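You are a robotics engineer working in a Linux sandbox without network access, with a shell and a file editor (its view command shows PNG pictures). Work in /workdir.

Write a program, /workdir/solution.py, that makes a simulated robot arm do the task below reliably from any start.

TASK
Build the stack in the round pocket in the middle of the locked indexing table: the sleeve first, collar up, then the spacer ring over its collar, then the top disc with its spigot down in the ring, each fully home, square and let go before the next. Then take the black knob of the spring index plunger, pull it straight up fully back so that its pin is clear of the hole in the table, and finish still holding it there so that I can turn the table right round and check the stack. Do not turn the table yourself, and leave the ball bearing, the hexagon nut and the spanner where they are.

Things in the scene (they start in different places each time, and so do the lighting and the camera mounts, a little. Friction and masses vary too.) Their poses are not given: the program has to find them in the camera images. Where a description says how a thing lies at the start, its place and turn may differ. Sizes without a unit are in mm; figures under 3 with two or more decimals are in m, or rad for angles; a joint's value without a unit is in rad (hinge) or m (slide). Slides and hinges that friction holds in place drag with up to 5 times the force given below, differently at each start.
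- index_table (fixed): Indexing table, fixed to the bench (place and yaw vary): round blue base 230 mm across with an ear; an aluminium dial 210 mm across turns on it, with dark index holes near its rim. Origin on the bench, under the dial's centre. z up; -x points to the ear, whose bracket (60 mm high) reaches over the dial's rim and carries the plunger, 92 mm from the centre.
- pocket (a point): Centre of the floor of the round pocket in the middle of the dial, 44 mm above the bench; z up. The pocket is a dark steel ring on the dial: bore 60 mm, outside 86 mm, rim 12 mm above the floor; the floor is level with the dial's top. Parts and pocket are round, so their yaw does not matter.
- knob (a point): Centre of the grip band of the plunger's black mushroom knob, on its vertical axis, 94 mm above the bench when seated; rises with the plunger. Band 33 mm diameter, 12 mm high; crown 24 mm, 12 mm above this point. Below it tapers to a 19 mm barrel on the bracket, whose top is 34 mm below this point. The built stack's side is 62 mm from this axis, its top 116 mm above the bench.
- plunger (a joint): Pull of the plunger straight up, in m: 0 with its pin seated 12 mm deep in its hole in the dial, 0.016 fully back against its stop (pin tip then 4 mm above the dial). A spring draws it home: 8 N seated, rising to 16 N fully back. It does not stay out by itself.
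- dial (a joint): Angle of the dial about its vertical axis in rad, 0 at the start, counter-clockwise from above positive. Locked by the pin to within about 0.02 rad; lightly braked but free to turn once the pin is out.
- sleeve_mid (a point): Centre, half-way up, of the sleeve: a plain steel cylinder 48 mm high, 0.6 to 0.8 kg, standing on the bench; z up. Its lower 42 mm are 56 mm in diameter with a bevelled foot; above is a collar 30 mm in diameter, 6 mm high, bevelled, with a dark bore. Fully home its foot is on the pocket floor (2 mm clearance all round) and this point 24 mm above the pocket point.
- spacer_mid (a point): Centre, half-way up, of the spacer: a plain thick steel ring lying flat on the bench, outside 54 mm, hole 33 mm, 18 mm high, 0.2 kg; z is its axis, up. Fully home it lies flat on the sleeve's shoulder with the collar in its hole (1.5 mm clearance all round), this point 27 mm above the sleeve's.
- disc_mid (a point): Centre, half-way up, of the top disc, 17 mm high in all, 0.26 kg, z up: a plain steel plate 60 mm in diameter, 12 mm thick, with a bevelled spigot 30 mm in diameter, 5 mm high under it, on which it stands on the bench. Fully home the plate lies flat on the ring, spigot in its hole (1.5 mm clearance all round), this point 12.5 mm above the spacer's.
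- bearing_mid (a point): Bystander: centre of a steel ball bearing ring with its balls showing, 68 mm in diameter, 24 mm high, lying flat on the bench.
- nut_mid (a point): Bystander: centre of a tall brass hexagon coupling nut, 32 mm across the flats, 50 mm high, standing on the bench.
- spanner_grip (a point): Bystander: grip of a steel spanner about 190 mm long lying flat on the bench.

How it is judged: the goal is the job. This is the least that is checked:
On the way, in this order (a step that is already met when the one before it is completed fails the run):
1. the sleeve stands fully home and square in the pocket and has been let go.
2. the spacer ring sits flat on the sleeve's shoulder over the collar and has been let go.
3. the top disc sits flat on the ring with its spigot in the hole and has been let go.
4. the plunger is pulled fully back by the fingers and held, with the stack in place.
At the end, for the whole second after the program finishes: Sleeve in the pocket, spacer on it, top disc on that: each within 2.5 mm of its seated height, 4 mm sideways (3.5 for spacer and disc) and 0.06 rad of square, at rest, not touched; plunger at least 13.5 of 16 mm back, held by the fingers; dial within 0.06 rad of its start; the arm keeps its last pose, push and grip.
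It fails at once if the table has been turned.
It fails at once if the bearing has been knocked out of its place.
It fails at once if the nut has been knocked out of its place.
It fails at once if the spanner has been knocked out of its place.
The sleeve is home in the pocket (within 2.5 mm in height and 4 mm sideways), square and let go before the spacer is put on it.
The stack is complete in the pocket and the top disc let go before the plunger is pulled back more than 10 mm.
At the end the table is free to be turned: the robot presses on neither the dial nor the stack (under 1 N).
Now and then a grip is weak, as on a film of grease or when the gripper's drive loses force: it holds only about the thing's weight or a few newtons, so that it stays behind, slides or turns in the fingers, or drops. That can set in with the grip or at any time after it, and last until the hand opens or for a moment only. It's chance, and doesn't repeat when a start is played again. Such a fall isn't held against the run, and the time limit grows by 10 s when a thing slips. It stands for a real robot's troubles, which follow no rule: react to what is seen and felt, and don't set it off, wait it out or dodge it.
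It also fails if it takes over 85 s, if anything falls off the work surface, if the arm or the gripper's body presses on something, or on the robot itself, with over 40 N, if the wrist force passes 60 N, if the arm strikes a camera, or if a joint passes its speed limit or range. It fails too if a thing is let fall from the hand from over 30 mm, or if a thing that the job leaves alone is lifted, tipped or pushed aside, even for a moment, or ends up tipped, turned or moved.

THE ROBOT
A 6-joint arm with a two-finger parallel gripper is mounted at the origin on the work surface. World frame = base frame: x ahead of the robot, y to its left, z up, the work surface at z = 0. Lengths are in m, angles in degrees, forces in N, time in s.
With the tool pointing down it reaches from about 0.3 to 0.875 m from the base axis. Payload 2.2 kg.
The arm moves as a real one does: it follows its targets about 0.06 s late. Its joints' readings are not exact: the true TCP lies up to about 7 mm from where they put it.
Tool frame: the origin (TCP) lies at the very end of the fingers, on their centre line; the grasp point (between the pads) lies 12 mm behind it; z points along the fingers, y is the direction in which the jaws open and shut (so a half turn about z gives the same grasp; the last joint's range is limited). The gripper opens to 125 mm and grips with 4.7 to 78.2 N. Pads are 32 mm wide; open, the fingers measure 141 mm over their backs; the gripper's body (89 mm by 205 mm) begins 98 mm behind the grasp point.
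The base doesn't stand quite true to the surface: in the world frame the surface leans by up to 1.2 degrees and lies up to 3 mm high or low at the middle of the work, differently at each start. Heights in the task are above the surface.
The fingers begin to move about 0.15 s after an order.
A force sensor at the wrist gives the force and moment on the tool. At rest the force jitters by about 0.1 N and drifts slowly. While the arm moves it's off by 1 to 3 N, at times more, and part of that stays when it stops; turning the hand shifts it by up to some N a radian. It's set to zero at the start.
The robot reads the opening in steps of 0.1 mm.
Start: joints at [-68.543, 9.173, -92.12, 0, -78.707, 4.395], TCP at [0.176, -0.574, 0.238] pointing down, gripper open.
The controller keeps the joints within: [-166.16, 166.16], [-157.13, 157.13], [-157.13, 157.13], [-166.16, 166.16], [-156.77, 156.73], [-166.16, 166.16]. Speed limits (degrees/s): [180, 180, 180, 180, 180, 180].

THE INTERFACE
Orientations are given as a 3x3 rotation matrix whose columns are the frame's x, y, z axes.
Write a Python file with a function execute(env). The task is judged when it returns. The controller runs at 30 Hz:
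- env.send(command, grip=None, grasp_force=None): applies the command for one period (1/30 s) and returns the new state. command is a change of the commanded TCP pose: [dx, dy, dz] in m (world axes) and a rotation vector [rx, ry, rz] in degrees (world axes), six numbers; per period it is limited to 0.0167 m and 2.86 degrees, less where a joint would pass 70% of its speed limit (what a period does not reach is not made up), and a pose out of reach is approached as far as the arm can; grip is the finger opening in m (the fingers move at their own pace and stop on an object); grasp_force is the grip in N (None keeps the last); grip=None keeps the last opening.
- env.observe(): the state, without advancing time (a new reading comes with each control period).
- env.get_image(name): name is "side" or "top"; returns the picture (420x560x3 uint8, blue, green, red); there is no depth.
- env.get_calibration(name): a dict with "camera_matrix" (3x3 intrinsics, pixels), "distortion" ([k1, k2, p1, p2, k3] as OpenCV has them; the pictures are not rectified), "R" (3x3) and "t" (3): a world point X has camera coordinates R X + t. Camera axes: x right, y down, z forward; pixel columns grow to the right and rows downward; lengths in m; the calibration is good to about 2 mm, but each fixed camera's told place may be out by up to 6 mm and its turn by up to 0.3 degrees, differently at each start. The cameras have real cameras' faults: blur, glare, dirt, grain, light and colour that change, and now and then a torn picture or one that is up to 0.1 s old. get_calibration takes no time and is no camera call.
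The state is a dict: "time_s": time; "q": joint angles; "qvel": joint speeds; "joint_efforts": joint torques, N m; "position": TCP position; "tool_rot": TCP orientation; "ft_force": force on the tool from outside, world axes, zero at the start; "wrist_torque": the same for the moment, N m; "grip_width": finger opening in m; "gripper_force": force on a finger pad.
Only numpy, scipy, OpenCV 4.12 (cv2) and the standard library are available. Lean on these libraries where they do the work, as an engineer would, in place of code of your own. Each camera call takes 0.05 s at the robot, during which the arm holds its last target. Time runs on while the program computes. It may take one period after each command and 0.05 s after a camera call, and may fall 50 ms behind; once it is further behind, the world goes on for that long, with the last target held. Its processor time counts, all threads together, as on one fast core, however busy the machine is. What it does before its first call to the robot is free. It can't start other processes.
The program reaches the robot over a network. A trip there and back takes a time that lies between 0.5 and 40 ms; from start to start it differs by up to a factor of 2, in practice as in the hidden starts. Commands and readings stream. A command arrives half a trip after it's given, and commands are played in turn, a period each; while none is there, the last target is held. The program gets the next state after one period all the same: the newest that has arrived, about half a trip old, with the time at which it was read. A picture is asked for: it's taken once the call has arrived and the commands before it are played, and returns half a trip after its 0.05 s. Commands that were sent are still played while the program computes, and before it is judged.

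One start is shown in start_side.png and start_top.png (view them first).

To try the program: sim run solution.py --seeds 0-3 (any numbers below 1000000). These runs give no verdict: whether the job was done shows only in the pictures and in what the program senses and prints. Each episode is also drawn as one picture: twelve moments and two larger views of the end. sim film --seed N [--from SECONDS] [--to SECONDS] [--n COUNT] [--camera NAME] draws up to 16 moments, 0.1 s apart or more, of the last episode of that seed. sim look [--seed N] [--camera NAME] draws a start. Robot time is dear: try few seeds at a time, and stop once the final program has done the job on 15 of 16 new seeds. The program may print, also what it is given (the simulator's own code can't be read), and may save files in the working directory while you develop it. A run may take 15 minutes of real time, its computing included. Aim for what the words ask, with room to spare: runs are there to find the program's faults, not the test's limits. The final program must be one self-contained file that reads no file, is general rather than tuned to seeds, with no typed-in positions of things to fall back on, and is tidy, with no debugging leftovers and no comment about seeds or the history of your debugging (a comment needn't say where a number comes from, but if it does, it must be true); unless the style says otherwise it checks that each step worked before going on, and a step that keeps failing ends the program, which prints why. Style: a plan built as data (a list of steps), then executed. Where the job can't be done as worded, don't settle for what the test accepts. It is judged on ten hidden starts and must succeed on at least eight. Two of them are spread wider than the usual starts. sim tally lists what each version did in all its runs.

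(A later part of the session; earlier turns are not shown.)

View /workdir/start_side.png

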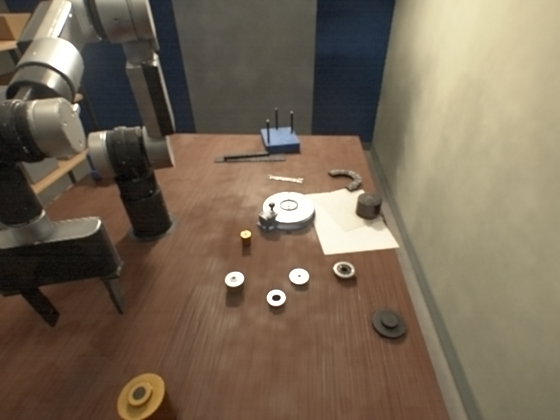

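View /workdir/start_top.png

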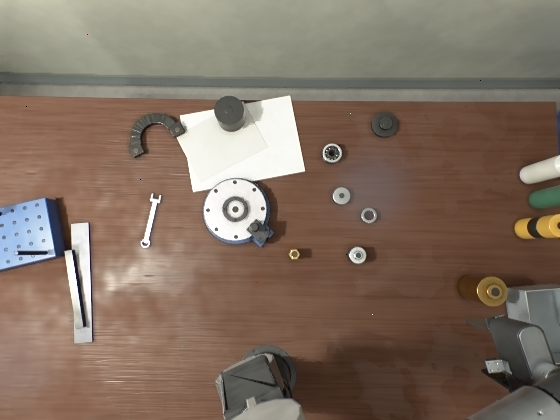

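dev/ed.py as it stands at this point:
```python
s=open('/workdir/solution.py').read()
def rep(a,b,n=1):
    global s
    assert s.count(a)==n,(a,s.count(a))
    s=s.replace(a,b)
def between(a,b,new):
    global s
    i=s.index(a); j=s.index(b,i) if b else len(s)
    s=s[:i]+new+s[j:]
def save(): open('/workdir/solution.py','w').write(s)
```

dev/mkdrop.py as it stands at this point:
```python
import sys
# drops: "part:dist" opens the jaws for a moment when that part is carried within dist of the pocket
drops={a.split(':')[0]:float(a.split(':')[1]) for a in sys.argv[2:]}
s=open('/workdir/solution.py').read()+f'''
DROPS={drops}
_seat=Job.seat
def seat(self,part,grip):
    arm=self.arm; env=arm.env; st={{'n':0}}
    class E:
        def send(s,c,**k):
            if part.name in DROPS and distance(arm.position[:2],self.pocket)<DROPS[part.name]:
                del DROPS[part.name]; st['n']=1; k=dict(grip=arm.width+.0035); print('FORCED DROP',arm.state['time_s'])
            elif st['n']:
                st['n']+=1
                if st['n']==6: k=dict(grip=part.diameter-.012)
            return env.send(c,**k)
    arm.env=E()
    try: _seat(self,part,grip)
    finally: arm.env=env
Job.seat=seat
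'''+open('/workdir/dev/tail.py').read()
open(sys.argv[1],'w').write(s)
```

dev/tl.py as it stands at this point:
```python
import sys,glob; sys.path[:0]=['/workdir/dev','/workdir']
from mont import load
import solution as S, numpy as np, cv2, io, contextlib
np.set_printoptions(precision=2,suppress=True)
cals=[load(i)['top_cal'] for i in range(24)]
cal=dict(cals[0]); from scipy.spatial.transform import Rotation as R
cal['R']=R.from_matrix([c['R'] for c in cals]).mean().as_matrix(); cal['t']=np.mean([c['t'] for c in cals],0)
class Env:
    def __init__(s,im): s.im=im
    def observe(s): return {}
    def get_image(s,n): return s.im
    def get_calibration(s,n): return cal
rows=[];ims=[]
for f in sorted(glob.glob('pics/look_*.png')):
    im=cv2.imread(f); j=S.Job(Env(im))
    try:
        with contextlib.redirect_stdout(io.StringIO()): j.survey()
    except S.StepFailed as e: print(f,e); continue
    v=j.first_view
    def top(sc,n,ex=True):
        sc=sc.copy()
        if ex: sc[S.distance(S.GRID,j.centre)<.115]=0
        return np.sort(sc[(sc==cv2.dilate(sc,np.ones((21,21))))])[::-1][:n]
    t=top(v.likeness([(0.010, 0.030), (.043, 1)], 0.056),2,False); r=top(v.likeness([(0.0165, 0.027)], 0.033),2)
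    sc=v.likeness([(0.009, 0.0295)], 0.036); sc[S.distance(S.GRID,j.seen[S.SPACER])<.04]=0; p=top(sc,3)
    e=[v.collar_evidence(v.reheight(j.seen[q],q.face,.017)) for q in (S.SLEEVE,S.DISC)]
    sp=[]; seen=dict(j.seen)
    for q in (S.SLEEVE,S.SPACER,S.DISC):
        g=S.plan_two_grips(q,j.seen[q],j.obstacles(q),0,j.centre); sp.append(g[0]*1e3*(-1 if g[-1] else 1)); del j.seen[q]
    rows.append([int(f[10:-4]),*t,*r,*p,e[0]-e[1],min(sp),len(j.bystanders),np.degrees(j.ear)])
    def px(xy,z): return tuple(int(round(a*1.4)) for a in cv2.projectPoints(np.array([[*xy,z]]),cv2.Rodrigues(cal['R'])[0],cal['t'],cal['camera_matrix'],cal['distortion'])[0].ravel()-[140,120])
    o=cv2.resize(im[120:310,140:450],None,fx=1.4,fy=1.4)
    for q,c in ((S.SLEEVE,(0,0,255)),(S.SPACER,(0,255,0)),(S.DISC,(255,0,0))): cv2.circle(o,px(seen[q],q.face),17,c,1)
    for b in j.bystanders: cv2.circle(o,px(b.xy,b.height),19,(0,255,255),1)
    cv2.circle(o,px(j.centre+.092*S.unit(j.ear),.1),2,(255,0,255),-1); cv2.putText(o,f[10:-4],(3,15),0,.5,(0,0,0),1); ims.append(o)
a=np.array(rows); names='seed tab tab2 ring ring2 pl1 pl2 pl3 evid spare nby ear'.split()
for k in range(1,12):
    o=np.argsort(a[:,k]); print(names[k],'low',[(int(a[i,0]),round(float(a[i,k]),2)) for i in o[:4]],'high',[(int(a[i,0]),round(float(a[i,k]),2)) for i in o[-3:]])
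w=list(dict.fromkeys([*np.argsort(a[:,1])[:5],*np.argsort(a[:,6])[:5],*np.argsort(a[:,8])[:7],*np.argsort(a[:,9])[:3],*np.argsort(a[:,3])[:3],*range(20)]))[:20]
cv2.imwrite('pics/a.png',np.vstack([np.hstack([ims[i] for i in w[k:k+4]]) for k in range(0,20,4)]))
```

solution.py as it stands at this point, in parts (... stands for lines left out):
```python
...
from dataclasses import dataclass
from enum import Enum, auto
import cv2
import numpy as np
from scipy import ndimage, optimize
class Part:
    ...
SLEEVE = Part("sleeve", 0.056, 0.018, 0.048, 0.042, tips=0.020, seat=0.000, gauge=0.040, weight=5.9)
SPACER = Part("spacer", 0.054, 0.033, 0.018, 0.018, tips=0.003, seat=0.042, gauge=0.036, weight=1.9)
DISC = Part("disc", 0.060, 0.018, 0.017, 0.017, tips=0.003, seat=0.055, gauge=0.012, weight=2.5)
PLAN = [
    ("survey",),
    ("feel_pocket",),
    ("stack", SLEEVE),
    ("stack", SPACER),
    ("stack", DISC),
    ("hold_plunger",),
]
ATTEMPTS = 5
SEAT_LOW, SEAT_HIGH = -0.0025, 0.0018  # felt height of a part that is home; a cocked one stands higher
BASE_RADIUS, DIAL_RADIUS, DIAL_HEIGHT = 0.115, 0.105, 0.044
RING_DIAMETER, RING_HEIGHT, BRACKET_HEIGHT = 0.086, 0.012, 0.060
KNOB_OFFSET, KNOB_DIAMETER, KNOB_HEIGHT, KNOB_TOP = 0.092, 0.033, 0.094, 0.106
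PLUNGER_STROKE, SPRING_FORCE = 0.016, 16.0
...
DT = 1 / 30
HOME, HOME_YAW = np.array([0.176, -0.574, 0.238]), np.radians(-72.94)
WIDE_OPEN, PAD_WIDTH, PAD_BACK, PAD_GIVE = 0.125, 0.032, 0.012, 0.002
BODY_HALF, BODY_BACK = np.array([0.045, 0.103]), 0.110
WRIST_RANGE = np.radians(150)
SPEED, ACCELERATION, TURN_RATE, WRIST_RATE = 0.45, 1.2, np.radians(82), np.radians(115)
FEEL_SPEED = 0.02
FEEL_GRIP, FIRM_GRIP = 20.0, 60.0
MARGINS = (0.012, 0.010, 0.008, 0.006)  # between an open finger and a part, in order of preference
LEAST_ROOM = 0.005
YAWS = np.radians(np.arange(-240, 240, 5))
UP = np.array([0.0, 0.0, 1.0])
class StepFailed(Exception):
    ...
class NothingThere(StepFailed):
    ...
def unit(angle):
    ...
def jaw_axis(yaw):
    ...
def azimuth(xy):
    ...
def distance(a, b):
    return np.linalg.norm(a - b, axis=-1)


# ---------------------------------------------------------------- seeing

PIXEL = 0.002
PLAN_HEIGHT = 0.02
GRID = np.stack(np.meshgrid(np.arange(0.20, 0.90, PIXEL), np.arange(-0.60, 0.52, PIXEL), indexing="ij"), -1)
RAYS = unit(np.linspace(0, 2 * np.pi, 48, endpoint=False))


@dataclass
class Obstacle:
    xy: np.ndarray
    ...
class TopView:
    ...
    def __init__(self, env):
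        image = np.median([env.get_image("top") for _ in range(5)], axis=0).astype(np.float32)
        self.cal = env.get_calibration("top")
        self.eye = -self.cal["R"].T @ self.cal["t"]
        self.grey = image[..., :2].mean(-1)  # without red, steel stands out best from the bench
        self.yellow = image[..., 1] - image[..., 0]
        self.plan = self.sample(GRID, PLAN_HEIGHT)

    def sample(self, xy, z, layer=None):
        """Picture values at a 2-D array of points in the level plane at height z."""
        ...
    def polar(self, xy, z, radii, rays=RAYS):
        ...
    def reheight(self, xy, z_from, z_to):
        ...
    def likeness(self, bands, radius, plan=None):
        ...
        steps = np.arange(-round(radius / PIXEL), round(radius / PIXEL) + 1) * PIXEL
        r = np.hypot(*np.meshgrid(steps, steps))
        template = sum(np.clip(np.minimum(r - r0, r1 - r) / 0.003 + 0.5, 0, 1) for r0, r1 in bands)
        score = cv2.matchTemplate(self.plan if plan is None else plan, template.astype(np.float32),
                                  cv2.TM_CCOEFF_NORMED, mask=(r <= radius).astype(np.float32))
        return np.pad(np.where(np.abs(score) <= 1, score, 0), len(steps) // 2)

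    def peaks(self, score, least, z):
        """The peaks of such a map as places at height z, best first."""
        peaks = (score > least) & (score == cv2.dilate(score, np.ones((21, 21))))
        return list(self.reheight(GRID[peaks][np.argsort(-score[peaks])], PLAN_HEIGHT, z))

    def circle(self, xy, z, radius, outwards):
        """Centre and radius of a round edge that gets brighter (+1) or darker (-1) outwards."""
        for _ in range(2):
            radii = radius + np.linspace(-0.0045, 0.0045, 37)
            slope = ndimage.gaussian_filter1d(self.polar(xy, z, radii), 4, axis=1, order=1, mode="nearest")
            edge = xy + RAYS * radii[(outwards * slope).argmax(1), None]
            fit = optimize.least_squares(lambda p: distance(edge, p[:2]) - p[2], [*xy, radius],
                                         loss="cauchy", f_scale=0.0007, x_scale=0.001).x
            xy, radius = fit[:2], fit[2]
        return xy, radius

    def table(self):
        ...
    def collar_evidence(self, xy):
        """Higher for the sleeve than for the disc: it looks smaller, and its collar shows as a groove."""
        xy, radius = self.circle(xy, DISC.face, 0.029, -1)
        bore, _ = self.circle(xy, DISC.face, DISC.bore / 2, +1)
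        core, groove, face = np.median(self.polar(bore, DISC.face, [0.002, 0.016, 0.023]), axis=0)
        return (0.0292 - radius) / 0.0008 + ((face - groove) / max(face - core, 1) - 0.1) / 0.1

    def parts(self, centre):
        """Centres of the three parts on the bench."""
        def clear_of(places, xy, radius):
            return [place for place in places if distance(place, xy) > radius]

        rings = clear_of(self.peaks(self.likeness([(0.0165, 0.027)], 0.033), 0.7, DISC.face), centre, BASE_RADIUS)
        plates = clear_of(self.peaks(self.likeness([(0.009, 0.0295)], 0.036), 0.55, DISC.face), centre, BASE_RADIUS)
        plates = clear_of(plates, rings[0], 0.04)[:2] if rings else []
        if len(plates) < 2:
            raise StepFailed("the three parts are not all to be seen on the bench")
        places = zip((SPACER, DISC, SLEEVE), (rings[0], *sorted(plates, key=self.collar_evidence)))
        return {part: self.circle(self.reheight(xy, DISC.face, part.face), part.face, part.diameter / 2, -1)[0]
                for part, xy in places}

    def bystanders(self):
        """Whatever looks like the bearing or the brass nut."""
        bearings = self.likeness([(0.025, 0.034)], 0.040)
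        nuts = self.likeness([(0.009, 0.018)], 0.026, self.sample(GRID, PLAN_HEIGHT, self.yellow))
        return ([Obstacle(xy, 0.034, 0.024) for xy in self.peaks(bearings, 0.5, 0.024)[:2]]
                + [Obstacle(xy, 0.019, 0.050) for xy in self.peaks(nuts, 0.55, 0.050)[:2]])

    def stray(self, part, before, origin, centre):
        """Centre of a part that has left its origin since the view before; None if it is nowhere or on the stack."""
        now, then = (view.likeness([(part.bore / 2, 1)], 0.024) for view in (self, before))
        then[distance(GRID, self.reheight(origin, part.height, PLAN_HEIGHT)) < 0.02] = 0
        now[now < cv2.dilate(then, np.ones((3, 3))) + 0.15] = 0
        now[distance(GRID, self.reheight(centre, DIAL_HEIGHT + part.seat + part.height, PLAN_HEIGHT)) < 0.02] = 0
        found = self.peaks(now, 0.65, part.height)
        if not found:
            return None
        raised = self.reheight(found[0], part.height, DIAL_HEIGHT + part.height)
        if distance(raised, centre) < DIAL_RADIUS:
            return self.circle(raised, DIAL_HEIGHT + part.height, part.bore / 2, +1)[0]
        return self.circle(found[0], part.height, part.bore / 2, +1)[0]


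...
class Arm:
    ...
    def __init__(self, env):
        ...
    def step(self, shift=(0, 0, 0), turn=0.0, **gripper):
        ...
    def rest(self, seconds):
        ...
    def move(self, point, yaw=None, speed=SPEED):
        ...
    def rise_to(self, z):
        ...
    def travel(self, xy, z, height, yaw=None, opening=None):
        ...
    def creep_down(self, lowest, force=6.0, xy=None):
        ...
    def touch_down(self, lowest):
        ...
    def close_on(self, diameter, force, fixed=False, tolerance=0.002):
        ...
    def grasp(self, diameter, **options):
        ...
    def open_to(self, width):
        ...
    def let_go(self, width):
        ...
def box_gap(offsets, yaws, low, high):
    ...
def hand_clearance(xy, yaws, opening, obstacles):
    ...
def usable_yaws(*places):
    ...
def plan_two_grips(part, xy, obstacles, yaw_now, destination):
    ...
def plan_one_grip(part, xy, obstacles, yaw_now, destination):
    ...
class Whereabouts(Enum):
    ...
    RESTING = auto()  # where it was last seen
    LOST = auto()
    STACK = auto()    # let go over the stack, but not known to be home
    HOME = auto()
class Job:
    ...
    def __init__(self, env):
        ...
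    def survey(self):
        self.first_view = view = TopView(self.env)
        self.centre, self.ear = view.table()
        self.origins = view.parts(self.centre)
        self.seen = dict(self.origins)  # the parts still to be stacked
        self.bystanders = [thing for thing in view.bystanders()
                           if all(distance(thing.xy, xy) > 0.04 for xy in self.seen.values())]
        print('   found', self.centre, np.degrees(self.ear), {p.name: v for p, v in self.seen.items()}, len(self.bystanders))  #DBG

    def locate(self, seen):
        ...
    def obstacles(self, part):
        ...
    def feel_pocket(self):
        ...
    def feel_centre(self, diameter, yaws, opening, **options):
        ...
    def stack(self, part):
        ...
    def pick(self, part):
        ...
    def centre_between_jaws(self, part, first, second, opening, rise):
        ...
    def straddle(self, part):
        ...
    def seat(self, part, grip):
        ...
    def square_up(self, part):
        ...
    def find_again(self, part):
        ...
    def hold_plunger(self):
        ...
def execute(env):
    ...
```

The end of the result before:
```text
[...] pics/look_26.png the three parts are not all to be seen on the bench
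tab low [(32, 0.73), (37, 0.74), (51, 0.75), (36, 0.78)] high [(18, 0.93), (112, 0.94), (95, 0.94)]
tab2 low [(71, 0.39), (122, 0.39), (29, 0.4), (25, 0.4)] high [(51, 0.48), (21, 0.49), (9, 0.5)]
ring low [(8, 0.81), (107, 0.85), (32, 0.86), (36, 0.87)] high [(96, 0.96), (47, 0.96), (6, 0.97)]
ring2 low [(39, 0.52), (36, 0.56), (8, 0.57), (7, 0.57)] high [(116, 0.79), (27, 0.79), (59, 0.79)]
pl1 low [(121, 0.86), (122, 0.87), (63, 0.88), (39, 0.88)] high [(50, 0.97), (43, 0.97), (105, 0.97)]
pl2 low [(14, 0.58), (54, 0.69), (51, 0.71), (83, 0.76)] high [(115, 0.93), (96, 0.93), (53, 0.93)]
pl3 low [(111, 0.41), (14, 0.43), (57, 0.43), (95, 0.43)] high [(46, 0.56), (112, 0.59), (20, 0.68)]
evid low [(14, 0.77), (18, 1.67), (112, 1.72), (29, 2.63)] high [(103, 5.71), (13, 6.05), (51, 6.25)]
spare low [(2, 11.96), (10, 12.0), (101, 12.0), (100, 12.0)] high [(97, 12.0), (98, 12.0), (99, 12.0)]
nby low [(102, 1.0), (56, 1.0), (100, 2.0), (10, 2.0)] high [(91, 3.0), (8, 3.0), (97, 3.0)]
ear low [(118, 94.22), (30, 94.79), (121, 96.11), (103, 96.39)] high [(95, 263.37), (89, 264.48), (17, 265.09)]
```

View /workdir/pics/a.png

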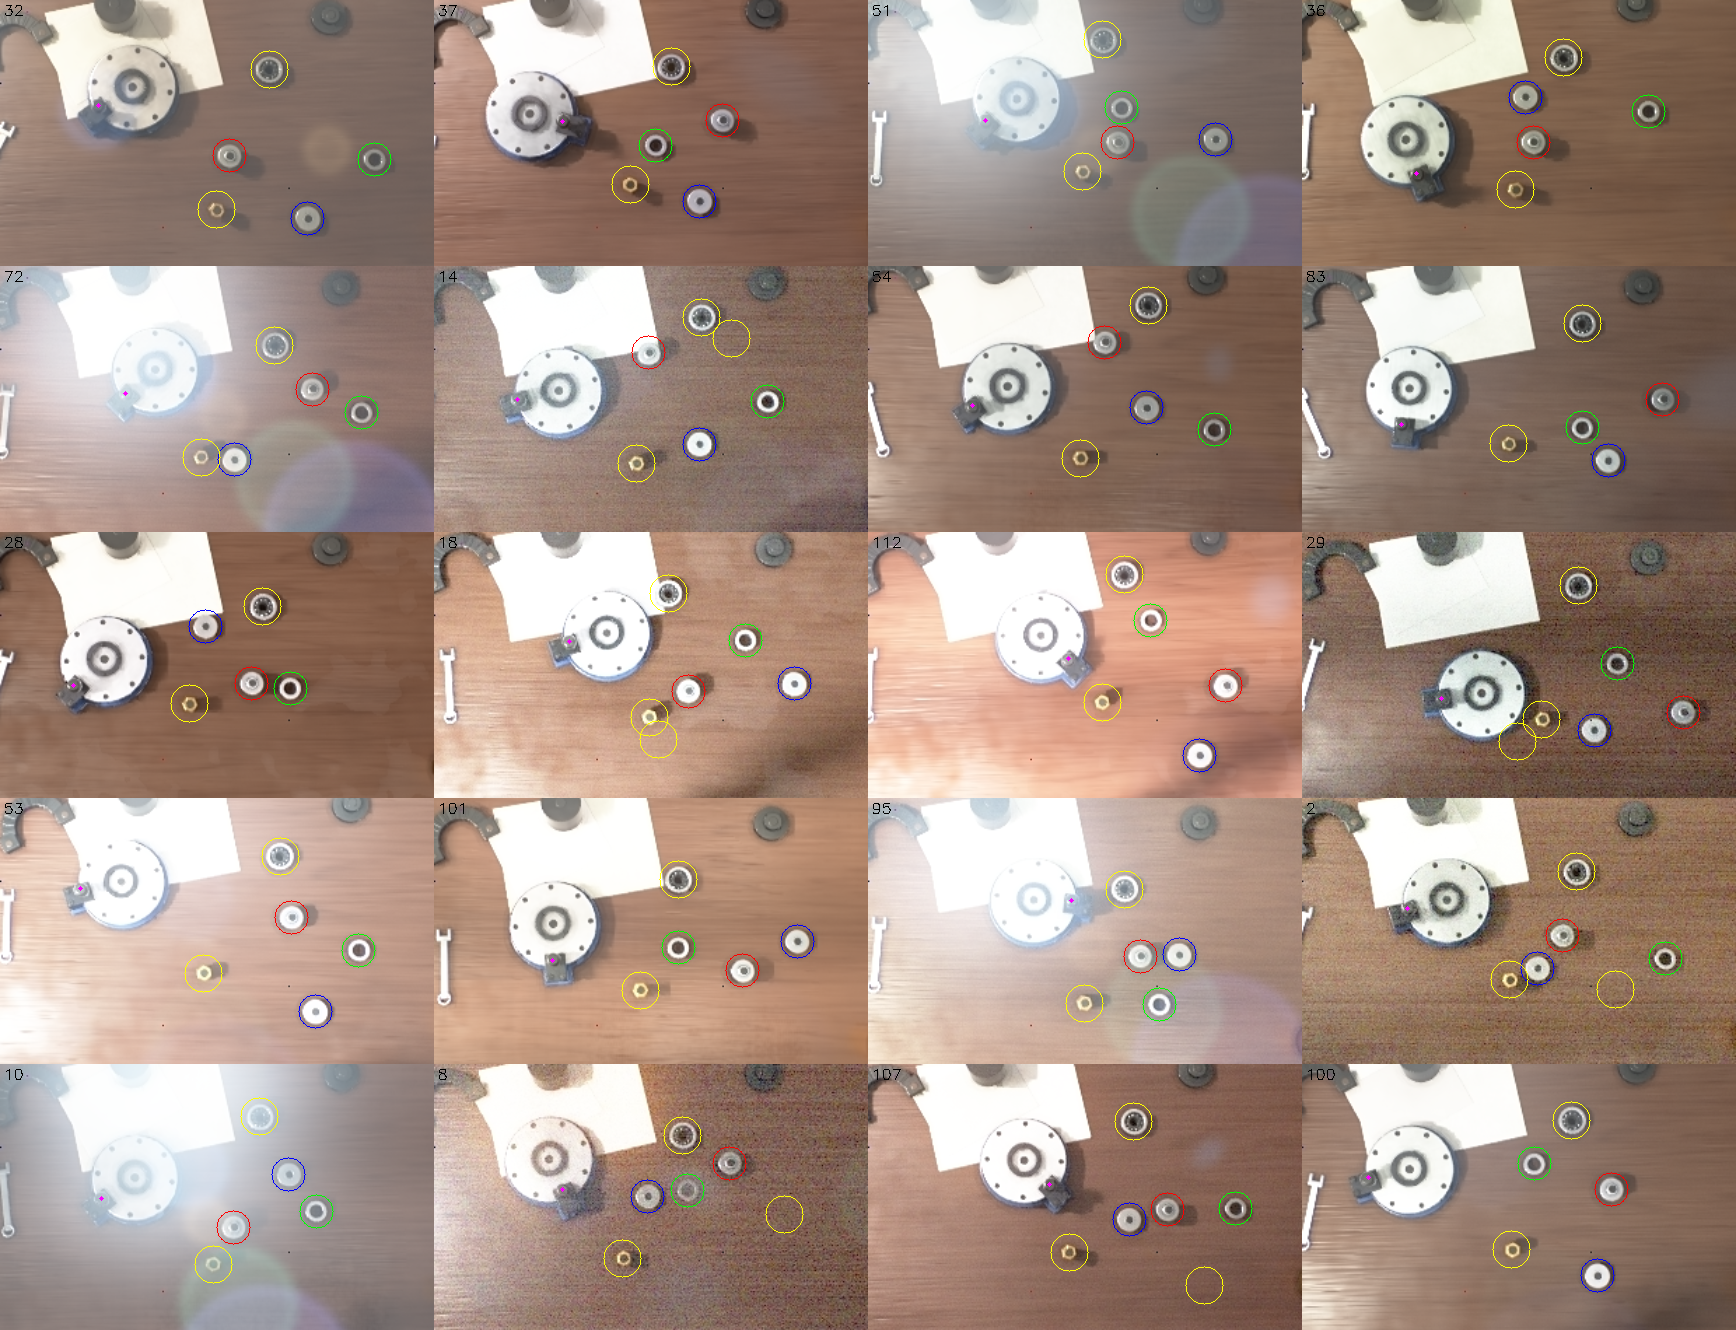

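```bash
cd /workdir; python3 -c "
import cv2,numpy as np
o=[cv2.resize(cv2.imread(f'pics/look_{i}.png')[115:295,190:410],None,fx=2.9,fy=2.9,interpolation=cv2.INTER_CUBIC) for i in (117,26,14,102,56,20)]
cv2.imwrite('pics/a.png',np.vstack([np.hstack(o[:3]),np.hstack(o[3:])]))"
```

View /workdir/pics/a.png

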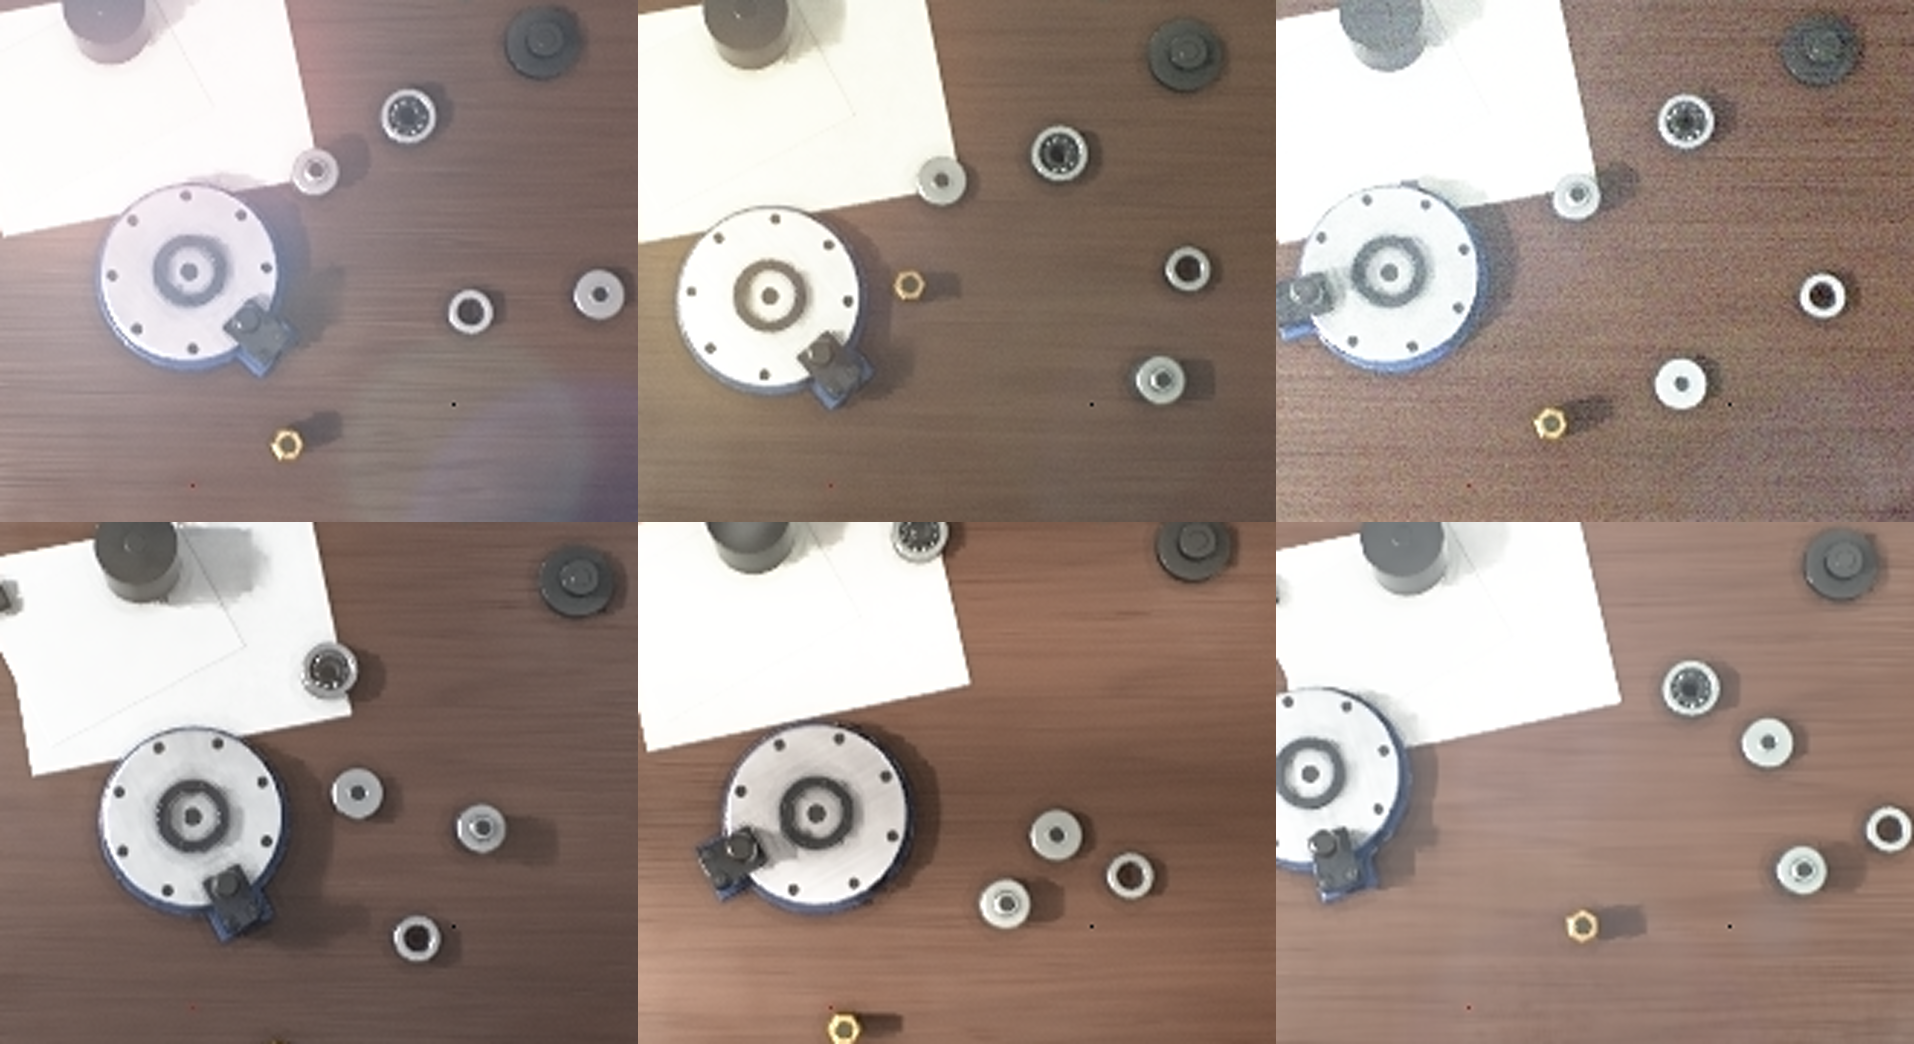

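```bash
cd /workdir; cat > dev/edit6.py <<'E'
from ed import *
rep('''        self.plan = self.sample(GRID, PLAN_HEIGHT)
''','''        self.plan = self.sample(GRID, PLAN_HEIGHT)
        slope = cv2.Sobel(self.plan, cv2.CV_32F, 0, 1, scale=1 / 8) + 1j * cv2.Sobel(self.plan, cv2.CV_32F, 1, 0, scale=1 / 8)
        self.edges = slope ** 2 / (np.abs(slope) ** 2 + 9)  # doubled direction, so that an edge's sign drops out
''')
rep('''    def peaks(self''','''    def roundness(self, radius):
        """Map of how complete a circle of edges, light or dark, runs round each place."""
        steps = np.arange(-20, 21) * PIXEL
        offset = steps[:, None] + 1j * steps
        weight = np.clip(1 - np.abs(np.abs(offset) - radius) / 0.002, 0, 1)
        kernel = weight * np.exp(2j * np.angle(offset)) / weight.sum()
        return cv2.filter2D(self.edges.real, -1, kernel.real) + cv2.filter2D(self.edges.imag, -1, kernel.imag)

    def peaks(self''')
save()
E
(cd dev; python3 edit6.py)
cat > dev/tr2.py <<'E'
import sys,glob; sys.path[:0]=['/workdir/dev','/workdir']
exec(open('dev/tl.py').read().split('rows=[]')[0])
import pickle
def px(xy,z): return cv2.projectPoints(np.array([[*xy,z]]),cv2.Rodrigues(cal['R'])[0],cal['t'],cal['camera_matrix'],cal['distortion'])[0].ravel()
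cases=[]
rng=np.random.default_rng(0)
for f in sorted(glob.glob('pics/look_*.png')):
    im=cv2.imread(f); j=S.Job(Env(im)); n=int(f[10:-4])
    try:
        with contextlib.redirect_stdout(io.StringIO()): j.survey()
    except S.StepFailed as e: print(f,e); continue
    seen={p.name:v for p,v in j.seen.items()}
    cases.append((n,'',im,j.centre,seen))
    # paste one part on the paper
    p=(S.SLEEVE,S.SPACER,S.DISC)[n%3]; new=np.array([.74,-.03])+rng.uniform(-.025,.025,2)
    if S.distance(new,j.centre)<.16 or any(S.distance(new,b.xy)<.09 for b in j.bystanders) or S.distance(new,j.seen[p])<.1: continue
    a,b=px(j.seen[p],p.face),px(new,p.face); d=np.round(b-a).astype(int); Y,X=np.mgrid[:420,:560]; r=np.hypot(X-a[0],Y-a[1]); R0=p.diameter/2*350/(1.2-p.face)
    al=np.clip(R0-r+.3,0,1)
    if p is S.SPACER: al*=np.clip(r-.0165*295+.5,0.25,1)
    al=np.roll(al,d[::-1],(0,1))[...,None]; o=(np.roll(im,d[::-1],(0,1))*al+im*(1-al)).astype(np.uint8)
    o=cv2.inpaint(o,(r<R0+4).astype(np.uint8),3,cv2.INPAINT_TELEA)
    cases.append((n,p.name,o,j.centre,{**seen,p.name:new}))
for n,sl,di,sp in ((117,(315/2.9+190,172/2.9+115),(600/2.9+190,294/2.9+115),(470/2.9+190,312/2.9+115)),(26,((1160-638)/2.9+190,380/2.9+115),((941-638)/2.9+190,180/2.9+115),((1187-638)/2.9+190,270/2.9+115))):
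    im=cv2.imread(f'pics/look_{n}.png'); v=S.TopView(Env(im))
    def back(u,z):
        r=cal['R'].T@np.r_[cv2.undistortPoints(np.array([[u]])-.33,cal['camera_matrix'],cal['distortion']).ravel(),1]; return (v.eye+r*(z-v.eye[2])/r[2])[:2]
    cases.append((n,'real',im,v.table()[0],dict(sleeve=back(sl,.042),disc=back(di,.017),spacer=back(sp,.018))))
pickle.dump(cases,open('data/cases.pkl','wb')); print(len(cases))
E
python3 dev/tr2.py
cat > dev/tr3.py <<'E'
import sys,glob,pickle; sys.path[:0]=['/workdir/dev','/workdir']
exec(open('dev/tl.py').read().split('rows=[]')[0])
res={}
for n,k,im,c,seen in pickle.load(open('data/cases.pkl','rb')):
    v=S.TopView(Env(im)); near={p.name:S.distance(S.GRID,v.reheight(seen[p.name],p.face,.02)) for p in (S.SLEEVE,S.SPACER,S.DISC)}
    out=S.distance(S.GRID,c)>.125
    inner=v.likeness([(.009,1)],.024); rim=np.maximum(v.roundness(.0283),v.roundness(.030)); r16=v.roundness(.0165); r27=v.roundness(.027); si=v.likeness([(.0165,1)],.024)
    for name,m in (('inner',inner),('rim',rim),('both',(inner+rim)/2),('prod',np.sqrt(np.maximum(inner,0)*np.maximum(rim,0)))):
        t=min(m[near[q]<.005].max() for q in('sleeve','disc')); fm=np.where(out&(near['sleeve']>.03)&(near['disc']>.03),m,0); res.setdefault('plate '+name,[]).append((t,fm.max(),n,k,S.GRID[np.unravel_index(fm.argmax(),fm.shape)]))
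    for name,m in (('two',(r16+r27)/2),('min',np.minimum(r16,r27)),('three',(r16+r27+np.abs(si))/3)):
        t=m[near['spacer']<.005].max(); fm=np.where(out&(near['sleeve']>.03)&(near['disc']>.03)&(near['spacer']>.03),m,0); res.setdefault('spacer '+name,[]).append((t,fm.max(),n,k,S.GRID[np.unravel_index(fm.argmax(),fm.shape)]))
for k,r in res.items():
    r.sort(key=lambda a:a[0]-a[1]); print(k,'min true %.2f max false %.2f'%(min(a[0] for a in r),max(a[1] for a in r)),['%.2f/%.2f %d %s %s'%a for a in r[:5]])
E
python3 dev/tr3.py
```

```text
pics/look_117.png the three parts are not all to be seen on the bench
pics/look_26.png the three parts are not all to be seen on the bench
211
plate inner min true 0.59 max false 0.90 ['0.81/0.90 104  [0.76 0.26]', '0.81/0.90 104 disc [0.76 0.26]', '0.67/0.66 83 disc [ 0.38 -0.34]', '0.85/0.84 28  [0.76 0.29]', '0.85/0.84 28 spacer [0.76 0.29]']
plate rim min true 0.33 max false 0.96 ['0.33/0.93 53 disc [ 0.51 -0.44]', '0.35/0.92 5 disc [ 0.62 -0.29]', '0.52/0.93 114 sleeve [ 0.72 -0.21]', '0.50/0.90 93 sleeve [ 0.55 -0.27]', '0.48/0.86 122 disc [ 0.41 -0.21]']
plate both min true 0.64 max false 0.77 ['0.64/0.73 5 disc [ 0.62 -0.29]', '0.66/0.74 114 sleeve [ 0.52 -0.44]', '0.64/0.72 53 disc [ 0.74 -0.24]', '0.66/0.70 120 sleeve [ 0.74 -0.18]', '0.68/0.71 93 sleeve [ 0.55 -0.27]']
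plate prod min true 0.56 max false 0.75 ['0.56/0.71 53 disc [ 0.74 -0.24]', '0.57/0.71 5 disc [ 0.62 -0.29]', '0.64/0.72 114 sleeve [ 0.52 -0.44]', '0.62/0.69 120 sleeve [ 0.74 -0.18]', '0.65/0.68 93 sleeve [ 0.55 -0.27]']
spacer two min true 0.44 max false 0.60 ['0.44/0.57 100 spacer [ 0.42 -0.07]', '0.51/0.55 73 spacer [ 0.71 -0.25]', '0.46/0.50 88 spacer [ 0.45 -0.07]', '0.53/0.56 109 spacer [ 0.76 -0.15]', '0.53/0.57 64 spacer [ 0.4  -0.11]']
spacer min min true 0.19 max false 0.58 ['0.19/0.46 49 spacer [ 0.77 -0.21]', '0.30/0.48 64 spacer [ 0.71 -0.24]', '0.25/0.42 118 spacer [ 0.86 -0.42]', '0.38/0.53 73 spacer [ 0.71 -0.25]', '0.43/0.56 109 spacer [ 0.76 -0.15]']
spacer three min true 0.38 max false 0.59 ['0.38/0.55 100 spacer [ 0.42 -0.07]', '0.43/0.53 43 spacer [ 0.37 -0.09]', '0.42/0.51 88 spacer [ 0.77 -0.2 ]', '0.38/0.47 10 spacer [ 0.76 -0.2 ]', '0.39/0.48 103 spacer [ 0.71 -0.17]']
```

```bash
cd /workdir; python3 - <<'E'
s=open('dev/tr3.py').read()
s=s.replace("(('inner',inner),('rim',rim),('both',(inner+rim)/2),('prod',np.sqrt(np.maximum(inner,0)*np.maximum(rim,0))))","(('3',(inner+rim+v.roundness(.009))/3),('3b',(inner+v.roundness(.029)+v.roundness(.009))/3),('4',(2*inner+rim+v.roundness(.009))/4))")
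s=s.replace("(('two',(r16+r27)/2),('min',np.minimum(r16,r27)),('three',(r16+r27+np.abs(si))/3))","(('two',(r16+r27)/2),('t-',(r16+r27-.5*np.abs(v.roundness(.034))-.5*np.abs(v.roundness(.010)))/2),('full',(r16+r27+v.likeness([(0.0165, 0.027)], 0.033).clip(0))/3))")
s=s.replace("for k,r in res.items():","for k,r in [(k+w,[a for a in r if (a[3] in('','real'))==(w==' real')]) for k,r in res.items() for w in(' real',' synth')]:").replace('r[:5]','r[:4]')
open('dev/tr3.py','w').write(s)
E
python3 dev/tr3.py
```

```text
plate 3 real min true 0.70 max false 0.80 ['0.70/0.70 105  [ 0.73 -0.16]', '0.74/0.68 83  [ 0.75 -0.25]', '0.86/0.78 27  [ 0.76 -0.19]', '0.78/0.70 54  [ 0.79 -0.24]']
plate 3 synth min true 0.68 max false 0.78 ['0.75/0.78 27 sleeve [ 0.76 -0.19]', '0.68/0.70 105 sleeve [ 0.73 -0.16]', '0.75/0.76 87 sleeve [ 0.74 -0.24]', '0.75/0.74 9 sleeve [ 0.77 -0.15]']
plate 3b real min true 0.70 max false 0.80 ['0.70/0.69 105  [ 0.73 -0.16]', '0.73/0.67 83  [ 0.74 -0.24]', '0.79/0.73 107  [ 0.74 -0.21]', '0.85/0.78 27  [ 0.76 -0.19]']
plate 3b synth min true 0.68 max false 0.78 ['0.74/0.78 27 sleeve [ 0.76 -0.19]', '0.68/0.69 105 sleeve [ 0.73 -0.16]', '0.75/0.75 87 sleeve [ 0.74 -0.24]', '0.75/0.74 9 sleeve [ 0.77 -0.15]']
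plate 4 real min true 0.68 max false 0.77 ['0.69/0.67 105  [ 0.73 -0.16]', '0.81/0.73 45  [ 0.69 -0.22]', '0.72/0.63 83  [ 0.75 -0.25]', '0.81/0.70 107  [ 0.74 -0.21]']
plate 4 synth min true 0.68 max false 0.75 ['0.68/0.67 105 sleeve [ 0.73 -0.16]', '0.77/0.74 27 sleeve [ 0.76 -0.19]', '0.77/0.73 45 sleeve [ 0.69 -0.22]', '0.71/0.66 114 sleeve [ 0.72 -0.2 ]']
spacer two real min true 0.70 max false 0.60 ['0.70/0.45 8  [ 0.72 -0.17]', '0.88/0.56 2  [ 0.71 -0.24]', '0.89/0.53 107  [ 0.74 -0.22]', '0.93/0.58 115  [ 0.37 -0.09]']
spacer two synth min true 0.44 max false 0.58 ['0.44/0.57 100 spacer [ 0.42 -0.07]', '0.51/0.55 73 spacer [ 0.71 -0.25]', '0.46/0.50 88 spacer [ 0.45 -0.07]', '0.53/0.56 109 spacer [ 0.76 -0.15]']
spacer t- real min true 0.63 max false 0.50 ['0.72/0.48 38  [ 0.86 -0.4 ]', '0.76/0.49 109  [ 0.87 -0.39]', '0.78/0.50 24  [ 0.85 -0.41]', '0.74/0.44 64  [ 0.4  -0.12]']
spacer t- synth min true 0.34 max false 0.50 ['0.34/0.45 88 spacer [0.79 0.47]', '0.40/0.49 109 spacer [ 0.87 -0.39]', '0.41/0.42 73 spacer [ 0.71 -0.25]', '0.39/0.39 43 spacer [ 0.76 -0.21]']
spacer full real min true 0.73 max false 0.53 ['0.73/0.39 8  [ 0.72 -0.17]', '0.87/0.47 107  [ 0.74 -0.22]', '0.88/0.47 32  [ 0.71 -0.21]', '0.88/0.46 2  [ 0.71 -0.24]']
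spacer full synth min true 0.32 max false 0.51 ['0.34/0.49 73 spacer [ 0.71 -0.25]', '0.35/0.48 109 spacer [ 0.75 -0.14]', '0.33/0.45 4 spacer [ 0.75 -0.16]', '0.39/0.51 79 spacer [ 0.74 -0.16]']
```

```bash
cd /workdir; cat > dev/edit7.py <<'E'
from ed import *
rep('''    def circle(self, xy, z, radius, outwards):
        """Centre and radius of a round edge that gets brighter (+1) or darker (-1) outwards."""''','''    def circle(self, xy, z, radius):
        """Centre and radius of a round edge, whichever side of it is brighter."""''')
rep('(outwards * slope).argmax(1)','np.abs(slope).argmax(1)')
import ed
ed.s=ed.s.replace(', +1)',')').replace('0.029, -1)','0.029)')
between('    def parts(self','    def stray(','''    def things(self, centre):
        """Centres of the three parts, and the bystanders near them; the bench under them may be dark or white."""
        free = distance(GRID, self.reheight(centre, DIAL_HEIGHT, PLAN_HEIGHT)) > BASE_RADIUS

        def claim(score, least, z):
            """The best place still free, as a list of one or none."""
            found = self.peaks(score * free, least, z)[:1]
            for xy in found:
                free[distance(GRID, self.reheight(xy, z, PLAN_HEIGHT)) < 0.035] = False
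            return found

        race = (self.likeness([(0.026, 1)], 0.032) + self.roundness(0.026) + self.roundness(0.034)) / 3
        bystanders = [Obstacle(xy, 0.034, 0.024) for xy in claim(race, 0.45, 0.024)]
        plate = (2 * self.likeness([(DISC.bore / 2, 1)], 0.024) + self.roundness(DISC.bore / 2) + self.roundness(0.029)) / 4
        plates = claim(plate, 0.55, DISC.face) + claim(plate, 0.55, DISC.face)
        brass = self.likeness([(0.009, 0.018)], 0.026, self.sample(GRID, PLAN_HEIGHT, self.yellow))
        bystanders += [Obstacle(xy, 0.019, 0.050) for xy in claim(brass, 0.6, 0.050)]
        rings = claim((self.roundness(SPACER.bore / 2) + self.roundness(SPACER.diameter / 2)) / 2, 0.42, DISC.face)
        if len(plates + rings) < 3:
            raise StepFailed("the three parts are not all to be seen on the bench")
        places = zip((SPACER, DISC, SLEEVE), rings + sorted(plates, key=self.collar_evidence))
        return {part: self.circle(self.reheight(xy, DISC.face, part.face), part.face, part.diameter / 2)[0]
                for part, xy in places}, bystanders

''')
between('        self.origins = view.parts',"        print('   found'",'''        self.origins, self.bystanders = view.things(self.centre)
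        self.seen = dict(self.origins)  # the parts still to be stacked
''')
save()
E
(cd dev; python3 edit7.py)
cat > dev/tr4.py <<'E'
import sys,glob,pickle,time; sys.path[:0]=['/workdir/dev','/workdir']
exec(open('dev/tl.py').read().split('rows=[]')[0])
ev=[];bad=0;sc=[]
for n,k,im,c,seen in pickle.load(open('data/cases.pkl','rb')):
    j=S.Job(Env(im)); t=time.process_time()
    try:
        with contextlib.redirect_stdout(io.StringIO()): j.survey()
    except S.StepFailed as e: print(n,k,e); continue
    t=time.process_time()-t
    err={p.name:S.distance(v,seen[p.name])*1e3 for p,v in j.seen.items()}; v=j.first_view
    if max(err.values())>(1.5 if not k else 4) or S.distance(c,j.centre)>.001 or len(j.bystanders)!=2: print(n,k,{a:round(float(b),1) for a,b in err.items()},round(S.distance(c,j.centre)*1e3,1),[(b.radius,b.xy) for b in j.bystanders])
    e=[v.collar_evidence(v.reheight(j.seen[q],q.face,.017)) for q in (S.SLEEVE,S.DISC)]; ev.append((round(float(e[0]-e[1]),2),n,k))
    if k in('','real'):
        race=(v.likeness([(0.026, 1)], 0.032) + v.roundness(0.026) + v.roundness(0.034)) / 3; race[S.distance(S.GRID,c)<.115]=0
        sc.append((*np.sort(race[race==cv2.dilate(race,np.ones((21,21)))])[::-1][:2],*j.bystanders[0].xy,*j.bystanders[-1].xy))
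print(sorted(ev)[:10],t); sc=np.array(sc); print(sc.min(0),sc.max(0),np.sort(sc[:,0]-sc[:,1])[:5])
E
python3 dev/tr4.py
```

```text
109 spacer {'spacer': 371.2, 'disc': 0.0, 'sleeve': 0.0} 0.0 [(0.034, array([ 0.75, -0.15])), (0.019, array([ 0.42, -0.07]))]
14  {'spacer': 0.0, 'disc': 0.1, 'sleeve': 2.7} 0.0 [(0.034, array([ 0.76, -0.21])), (0.019, array([ 0.39, -0.05]))]
56  {'spacer': 0.0, 'disc': 0.0, 'sleeve': 0.0} 0.0 [(0.019, array([0.3 , 0.03]))]
56 disc the three parts are not all to be seen on the bench
79 spacer {'spacer': 4.5, 'disc': 0.0, 'sleeve': 0.1} 0.0 [(0.034, array([ 0.75, -0.17])), (0.019, array([ 0.42, -0.03]))]
88 spacer {'spacer': 490.5, 'disc': 0.0, 'sleeve': 0.1} 0.0 [(0.034, array([ 0.77, -0.2 ])), (0.019, array([ 0.45, -0.07]))]
[(0.13, 96, 'sleeve'), (0.52, 87, 'sleeve'), (0.54, 9, 'sleeve'), (0.6, 6, 'sleeve'), (0.63, 66, 'sleeve'), (0.73, 57, 'sleeve'), (0.74, 84, 'sleeve'), (0.85, 15, 'sleeve'), (0.99, 60, 'sleeve'), (0.99, 93, 'sleeve')] 0.4872514110000026
[ 0.41  0.28  0.3  -0.29  0.26 -0.14] [0.94 0.5  0.8  0.03 0.56 0.03] [0.04 0.4  0.43 0.43 0.44]
```

```bash
cd /workdir; sed -i 's/np.arange(0.20, 0.90, PIXEL)/np.arange(0.20, 0.94, PIXEL)/; s/claim(race, 0.45, 0.024)/claim(race, 0.58, 0.024)/' solution.py; python3 dev/tr4.py
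cat > dev/force.py <<'E'

_ev=TopView.collar_evidence
TopView.collar_evidence=lambda s,xy:-_ev(s,xy)
_p2=plan_two_grips
plan_two_grips=lambda part,*a:(*_p2(part,*a)[:4],part is DISC)
_hp=Job.hold_plunger; ST={'n':0}
def hp(self):
    arm=self.arm; env=arm.env
    class E:
        def send(s,c,**k):
            if ST['n']==0 and arm.force[2]<-12 and arm.held_width: ST['n']=1; k=dict(grasp_force=4.7); print('FORCED WEAK')
            return env.send(c,**k)
    arm.env=E()
    try: _hp(self)
    finally: arm.env=env
Job.hold_plunger=hp
E
cat solution.py dev/force.py dev/tail.py > dev/d1.py; python3 dev/mkdrop.py dev/d2.py spacer:0.165;  python3 dev/mkdrop.py dev/d3.py disc:0.175
(sim run dev/d1.py --seeds 22; sim run dev/d2.py --seeds 19; sim run dev/d3.py --seeds 21) | grep -v -e close -e grips
```

```text
109 spacer {'spacer': 371.2, 'disc': 0.0, 'sleeve': 0.0} 0.0 [(0.034, array([ 0.75, -0.15])), (0.019, array([ 0.42, -0.07]))]
14  {'spacer': 0.0, 'disc': 0.1, 'sleeve': 2.7} 0.0 [(0.034, array([ 0.76, -0.21])), (0.019, array([ 0.39, -0.05]))]
79 spacer {'spacer': 4.5, 'disc': 0.0, 'sleeve': 0.1} 0.0 [(0.034, array([ 0.75, -0.17])), (0.019, array([ 0.42, -0.03]))]
88 spacer {'spacer': 419.7, 'disc': 0.0, 'sleeve': 0.1} 0.0 [(0.034, array([ 0.77, -0.2 ])), (0.019, array([ 0.45, -0.07]))]
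[(0.13, 96, 'sleeve'), (0.52, 87, 'sleeve'), (0.54, 9, 'sleeve'), (0.6, 6, 'sleeve'), (0.63, 66, 'sleeve'), (0.73, 57, 'sleeve'), (0.74, 84, 'sleeve'), (0.85, 15, 'sleeve'), (0.99, 60, 'sleeve'), (0.99, 93, 'sleeve')] 0.5411413989999971
[ 0.76  0.28  0.66 -0.29  0.26 -0.14] [ 0.94  0.5   0.9  -0.06  0.56  0.03] [0.4  0.4  0.43 0.43 0.44]
seed 22: ran (68.69 s, 0.38 s of it while the program computed)
  peaks (forces smoothed over 0.04 s; joint_speed as a share of its limit): {'wrist_N': 29.02, 'joint_speed': 0.46}
  printed:
       found [0.601 0.12 ] 206.16220455311426 {'spacer': array([ 0.385, -0.19 ]), 'disc': array([ 0.543, -0.32 ]), 'sleeve': array([ 0.551, -0.44 ])} 2
    survey: done at 0.0 s
       pocket [0.598 0.125] [-2.71   5.125] 0.0380182203917126
    feel_pocket: done at 10.2 s
       picked -0.0031696657512038685 6.49497465467156 [-0.434 -0.12 ] 0.020381976848293668 59.98411446606042
       seated 29.9417 -0.2618121002899154 [1.044 0.406] [-2.509 -0.283  6.135]
    stack sleeve: done at 30.4 s
       picked -0.0019498303156866223 1.9354778285389644 [-0.939  0.565] 0.0038269666781098957 59.98945746190202
       seated 43.075 -0.5571396511355742 [ 0.858 -0.112] [-2.484  0.16   9.442]
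    stack spacer: done at 43.5 s
       picked -0.002826536174016913 3.1041107215010997 [-0.333  0.09 ] 0.003316374447279495 59.99912414699793
       seated 58.375 -0.35890925153450604 [0.939 0.016] [-2.213 -0.397 10.453]
    stack disc: done at 58.8 s
    FORCED WEAK
    hold_plunger: no firm hold against the stop after a pull of 6.7 mm
       pulled 67.3083 16.10697458862091 [  0.553   2.066 -24.844] 0.031928
    hold_plunger: done at 67.3 s
    /workdir/data/log_25899201110597.pkl
seed 22 drawn, picture: /workdir/pics/film_48_22.png
1 run
seed 19: ran (78.73 s, 0.42 s of it while the program computed)
  peaks (forces smoothed over 0.04 s; joint_speed as a share of its limit): {'wrist_N': 30.38, 'joint_speed': 0.51}
  printed:
       found [0.681 0.16 ] 104.5884925209545 {'spacer': array([ 0.471, -0.467]), 'disc': array([ 0.488, -0.134]), 'sleeve': array([ 0.477, -0.228])} 2
    survey: done at 0.0 s
       pocket [0.674 0.157] [-7.704 -3.613] 0.04342661537101574
    feel_pocket: done at 10.0 s
       picked -0.0065315937787081176 7.00080767741447 [ 0.306 -0.376] 0.020270665016975574 59.93574732779962
       seated 23.9333 5.6978839494237485 [ 1.34  -0.007] [-2.492 -0.609  4.183]
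    the hand stopped +5.7 mm from where the sleeve is home: checking it
       gauge -0.6991020008792204 [1.141 0.251]
    stack sleeve: done at 32.3 s
       picked -0.009535577756205633 2.1469412909600054 [-0.241  0.258] 0.003466257434242127 59.9781207984779
    FORCED DROP 43.9
    stack spacer: it slipped out of the fingers
       stray [0.616 0.015] 0.15907234764970085
       straddle 0.0 0.012 -100.0 0.078
       picked -0.00292198828171995 2.03365745167923 [ 0.518 -0.282] 0.003086695568926134 59.99796616699314
       seated 59.4167 -0.7220075432472356 [0.56 0.16] [-2.431  0.149 10.45 ]
    stack spacer: done at 59.9 s
       picked -0.005404530545959881 2.615694422187968 [-0.397  0.143] 0.003558516412960979 59.9998751655221
       seated 72.1167 -0.72738474422189 [ 1.019 -0.192] [-2.235  0.087  9.118]
    stack disc: done at 72.5 s
       pulled 77.35 16.154400041119814 [  0.739   0.296 -27.583] 0.031928
    hold_plunger: done at 77.3 s
    /workdir/data/log_26030495951033.pkl
seed 19 drawn, picture: /workdir/pics/film_49_19.png
1 run
seed 21: ran (72.78 s, 0.42 s of it while the program computed)
  peaks (forces smoothed over 0.04 s; joint_speed as a share of its limit): {'wrist_N': 29.69, 'joint_speed': 0.49}
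  printed:
       found [0.68  0.158] 109.27924914786905 {'spacer': array([ 0.671, -0.258]), 'disc': array([ 0.326, -0.28 ]), 'sleeve': array([ 0.506, -0.345])} 2
    survey: done at 0.0 s
       pocket [0.67  0.155] [-9.519 -3.112] 0.03852060635446804
    feel_pocket: done at 10.3 s
       picked 0.0022850783243457615 5.8004104410178 [0.012 0.34 ] 0.02059116960774649 59.92355662277987
       seated 24.3083 -0.46945353263286305 [0.77  0.188] [-2.986 -0.386  6.142]
    stack sleeve: done at 24.8 s
       picked -0.0017633546710546979 1.7784846659700202 [-0.534  0.18 ] 0.003599756277580293 59.98263800413042
       seated 37.775 -0.3748273971192345 [0.568 0.431] [-2.306 -0.087  8.794]
    stack spacer: done at 38.2 s
       picked 0.005598173261509912 2.57255778109391 [-0.979  0.803] 0.004004971147217226 59.975237399339676
    FORCED DROP 48.975
    stack disc: it slipped out of the fingers
       stray [0.545 0.018] 0.19467251512674585
       picked -0.0009601191491866827 2.5739832968331764 [-0.524 -0.   ] 0.0035809460701818376 60.000155568122864
       seated 65.8667 -0.09646043007713323 [ 0.344 -0.076] [-2.699  0.551 10.029]
    stack disc: done at 66.3 s
       pulled 71.4 16.13385015566937 [  0.938   0.632 -27.942] 0.031928
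    hold_plunger: done at 71.4 s
    /workdir/data/log_26160612557189.pkl
seed 21 drawn, picture: /workdir/pics/film_50_21.png
1 run
```

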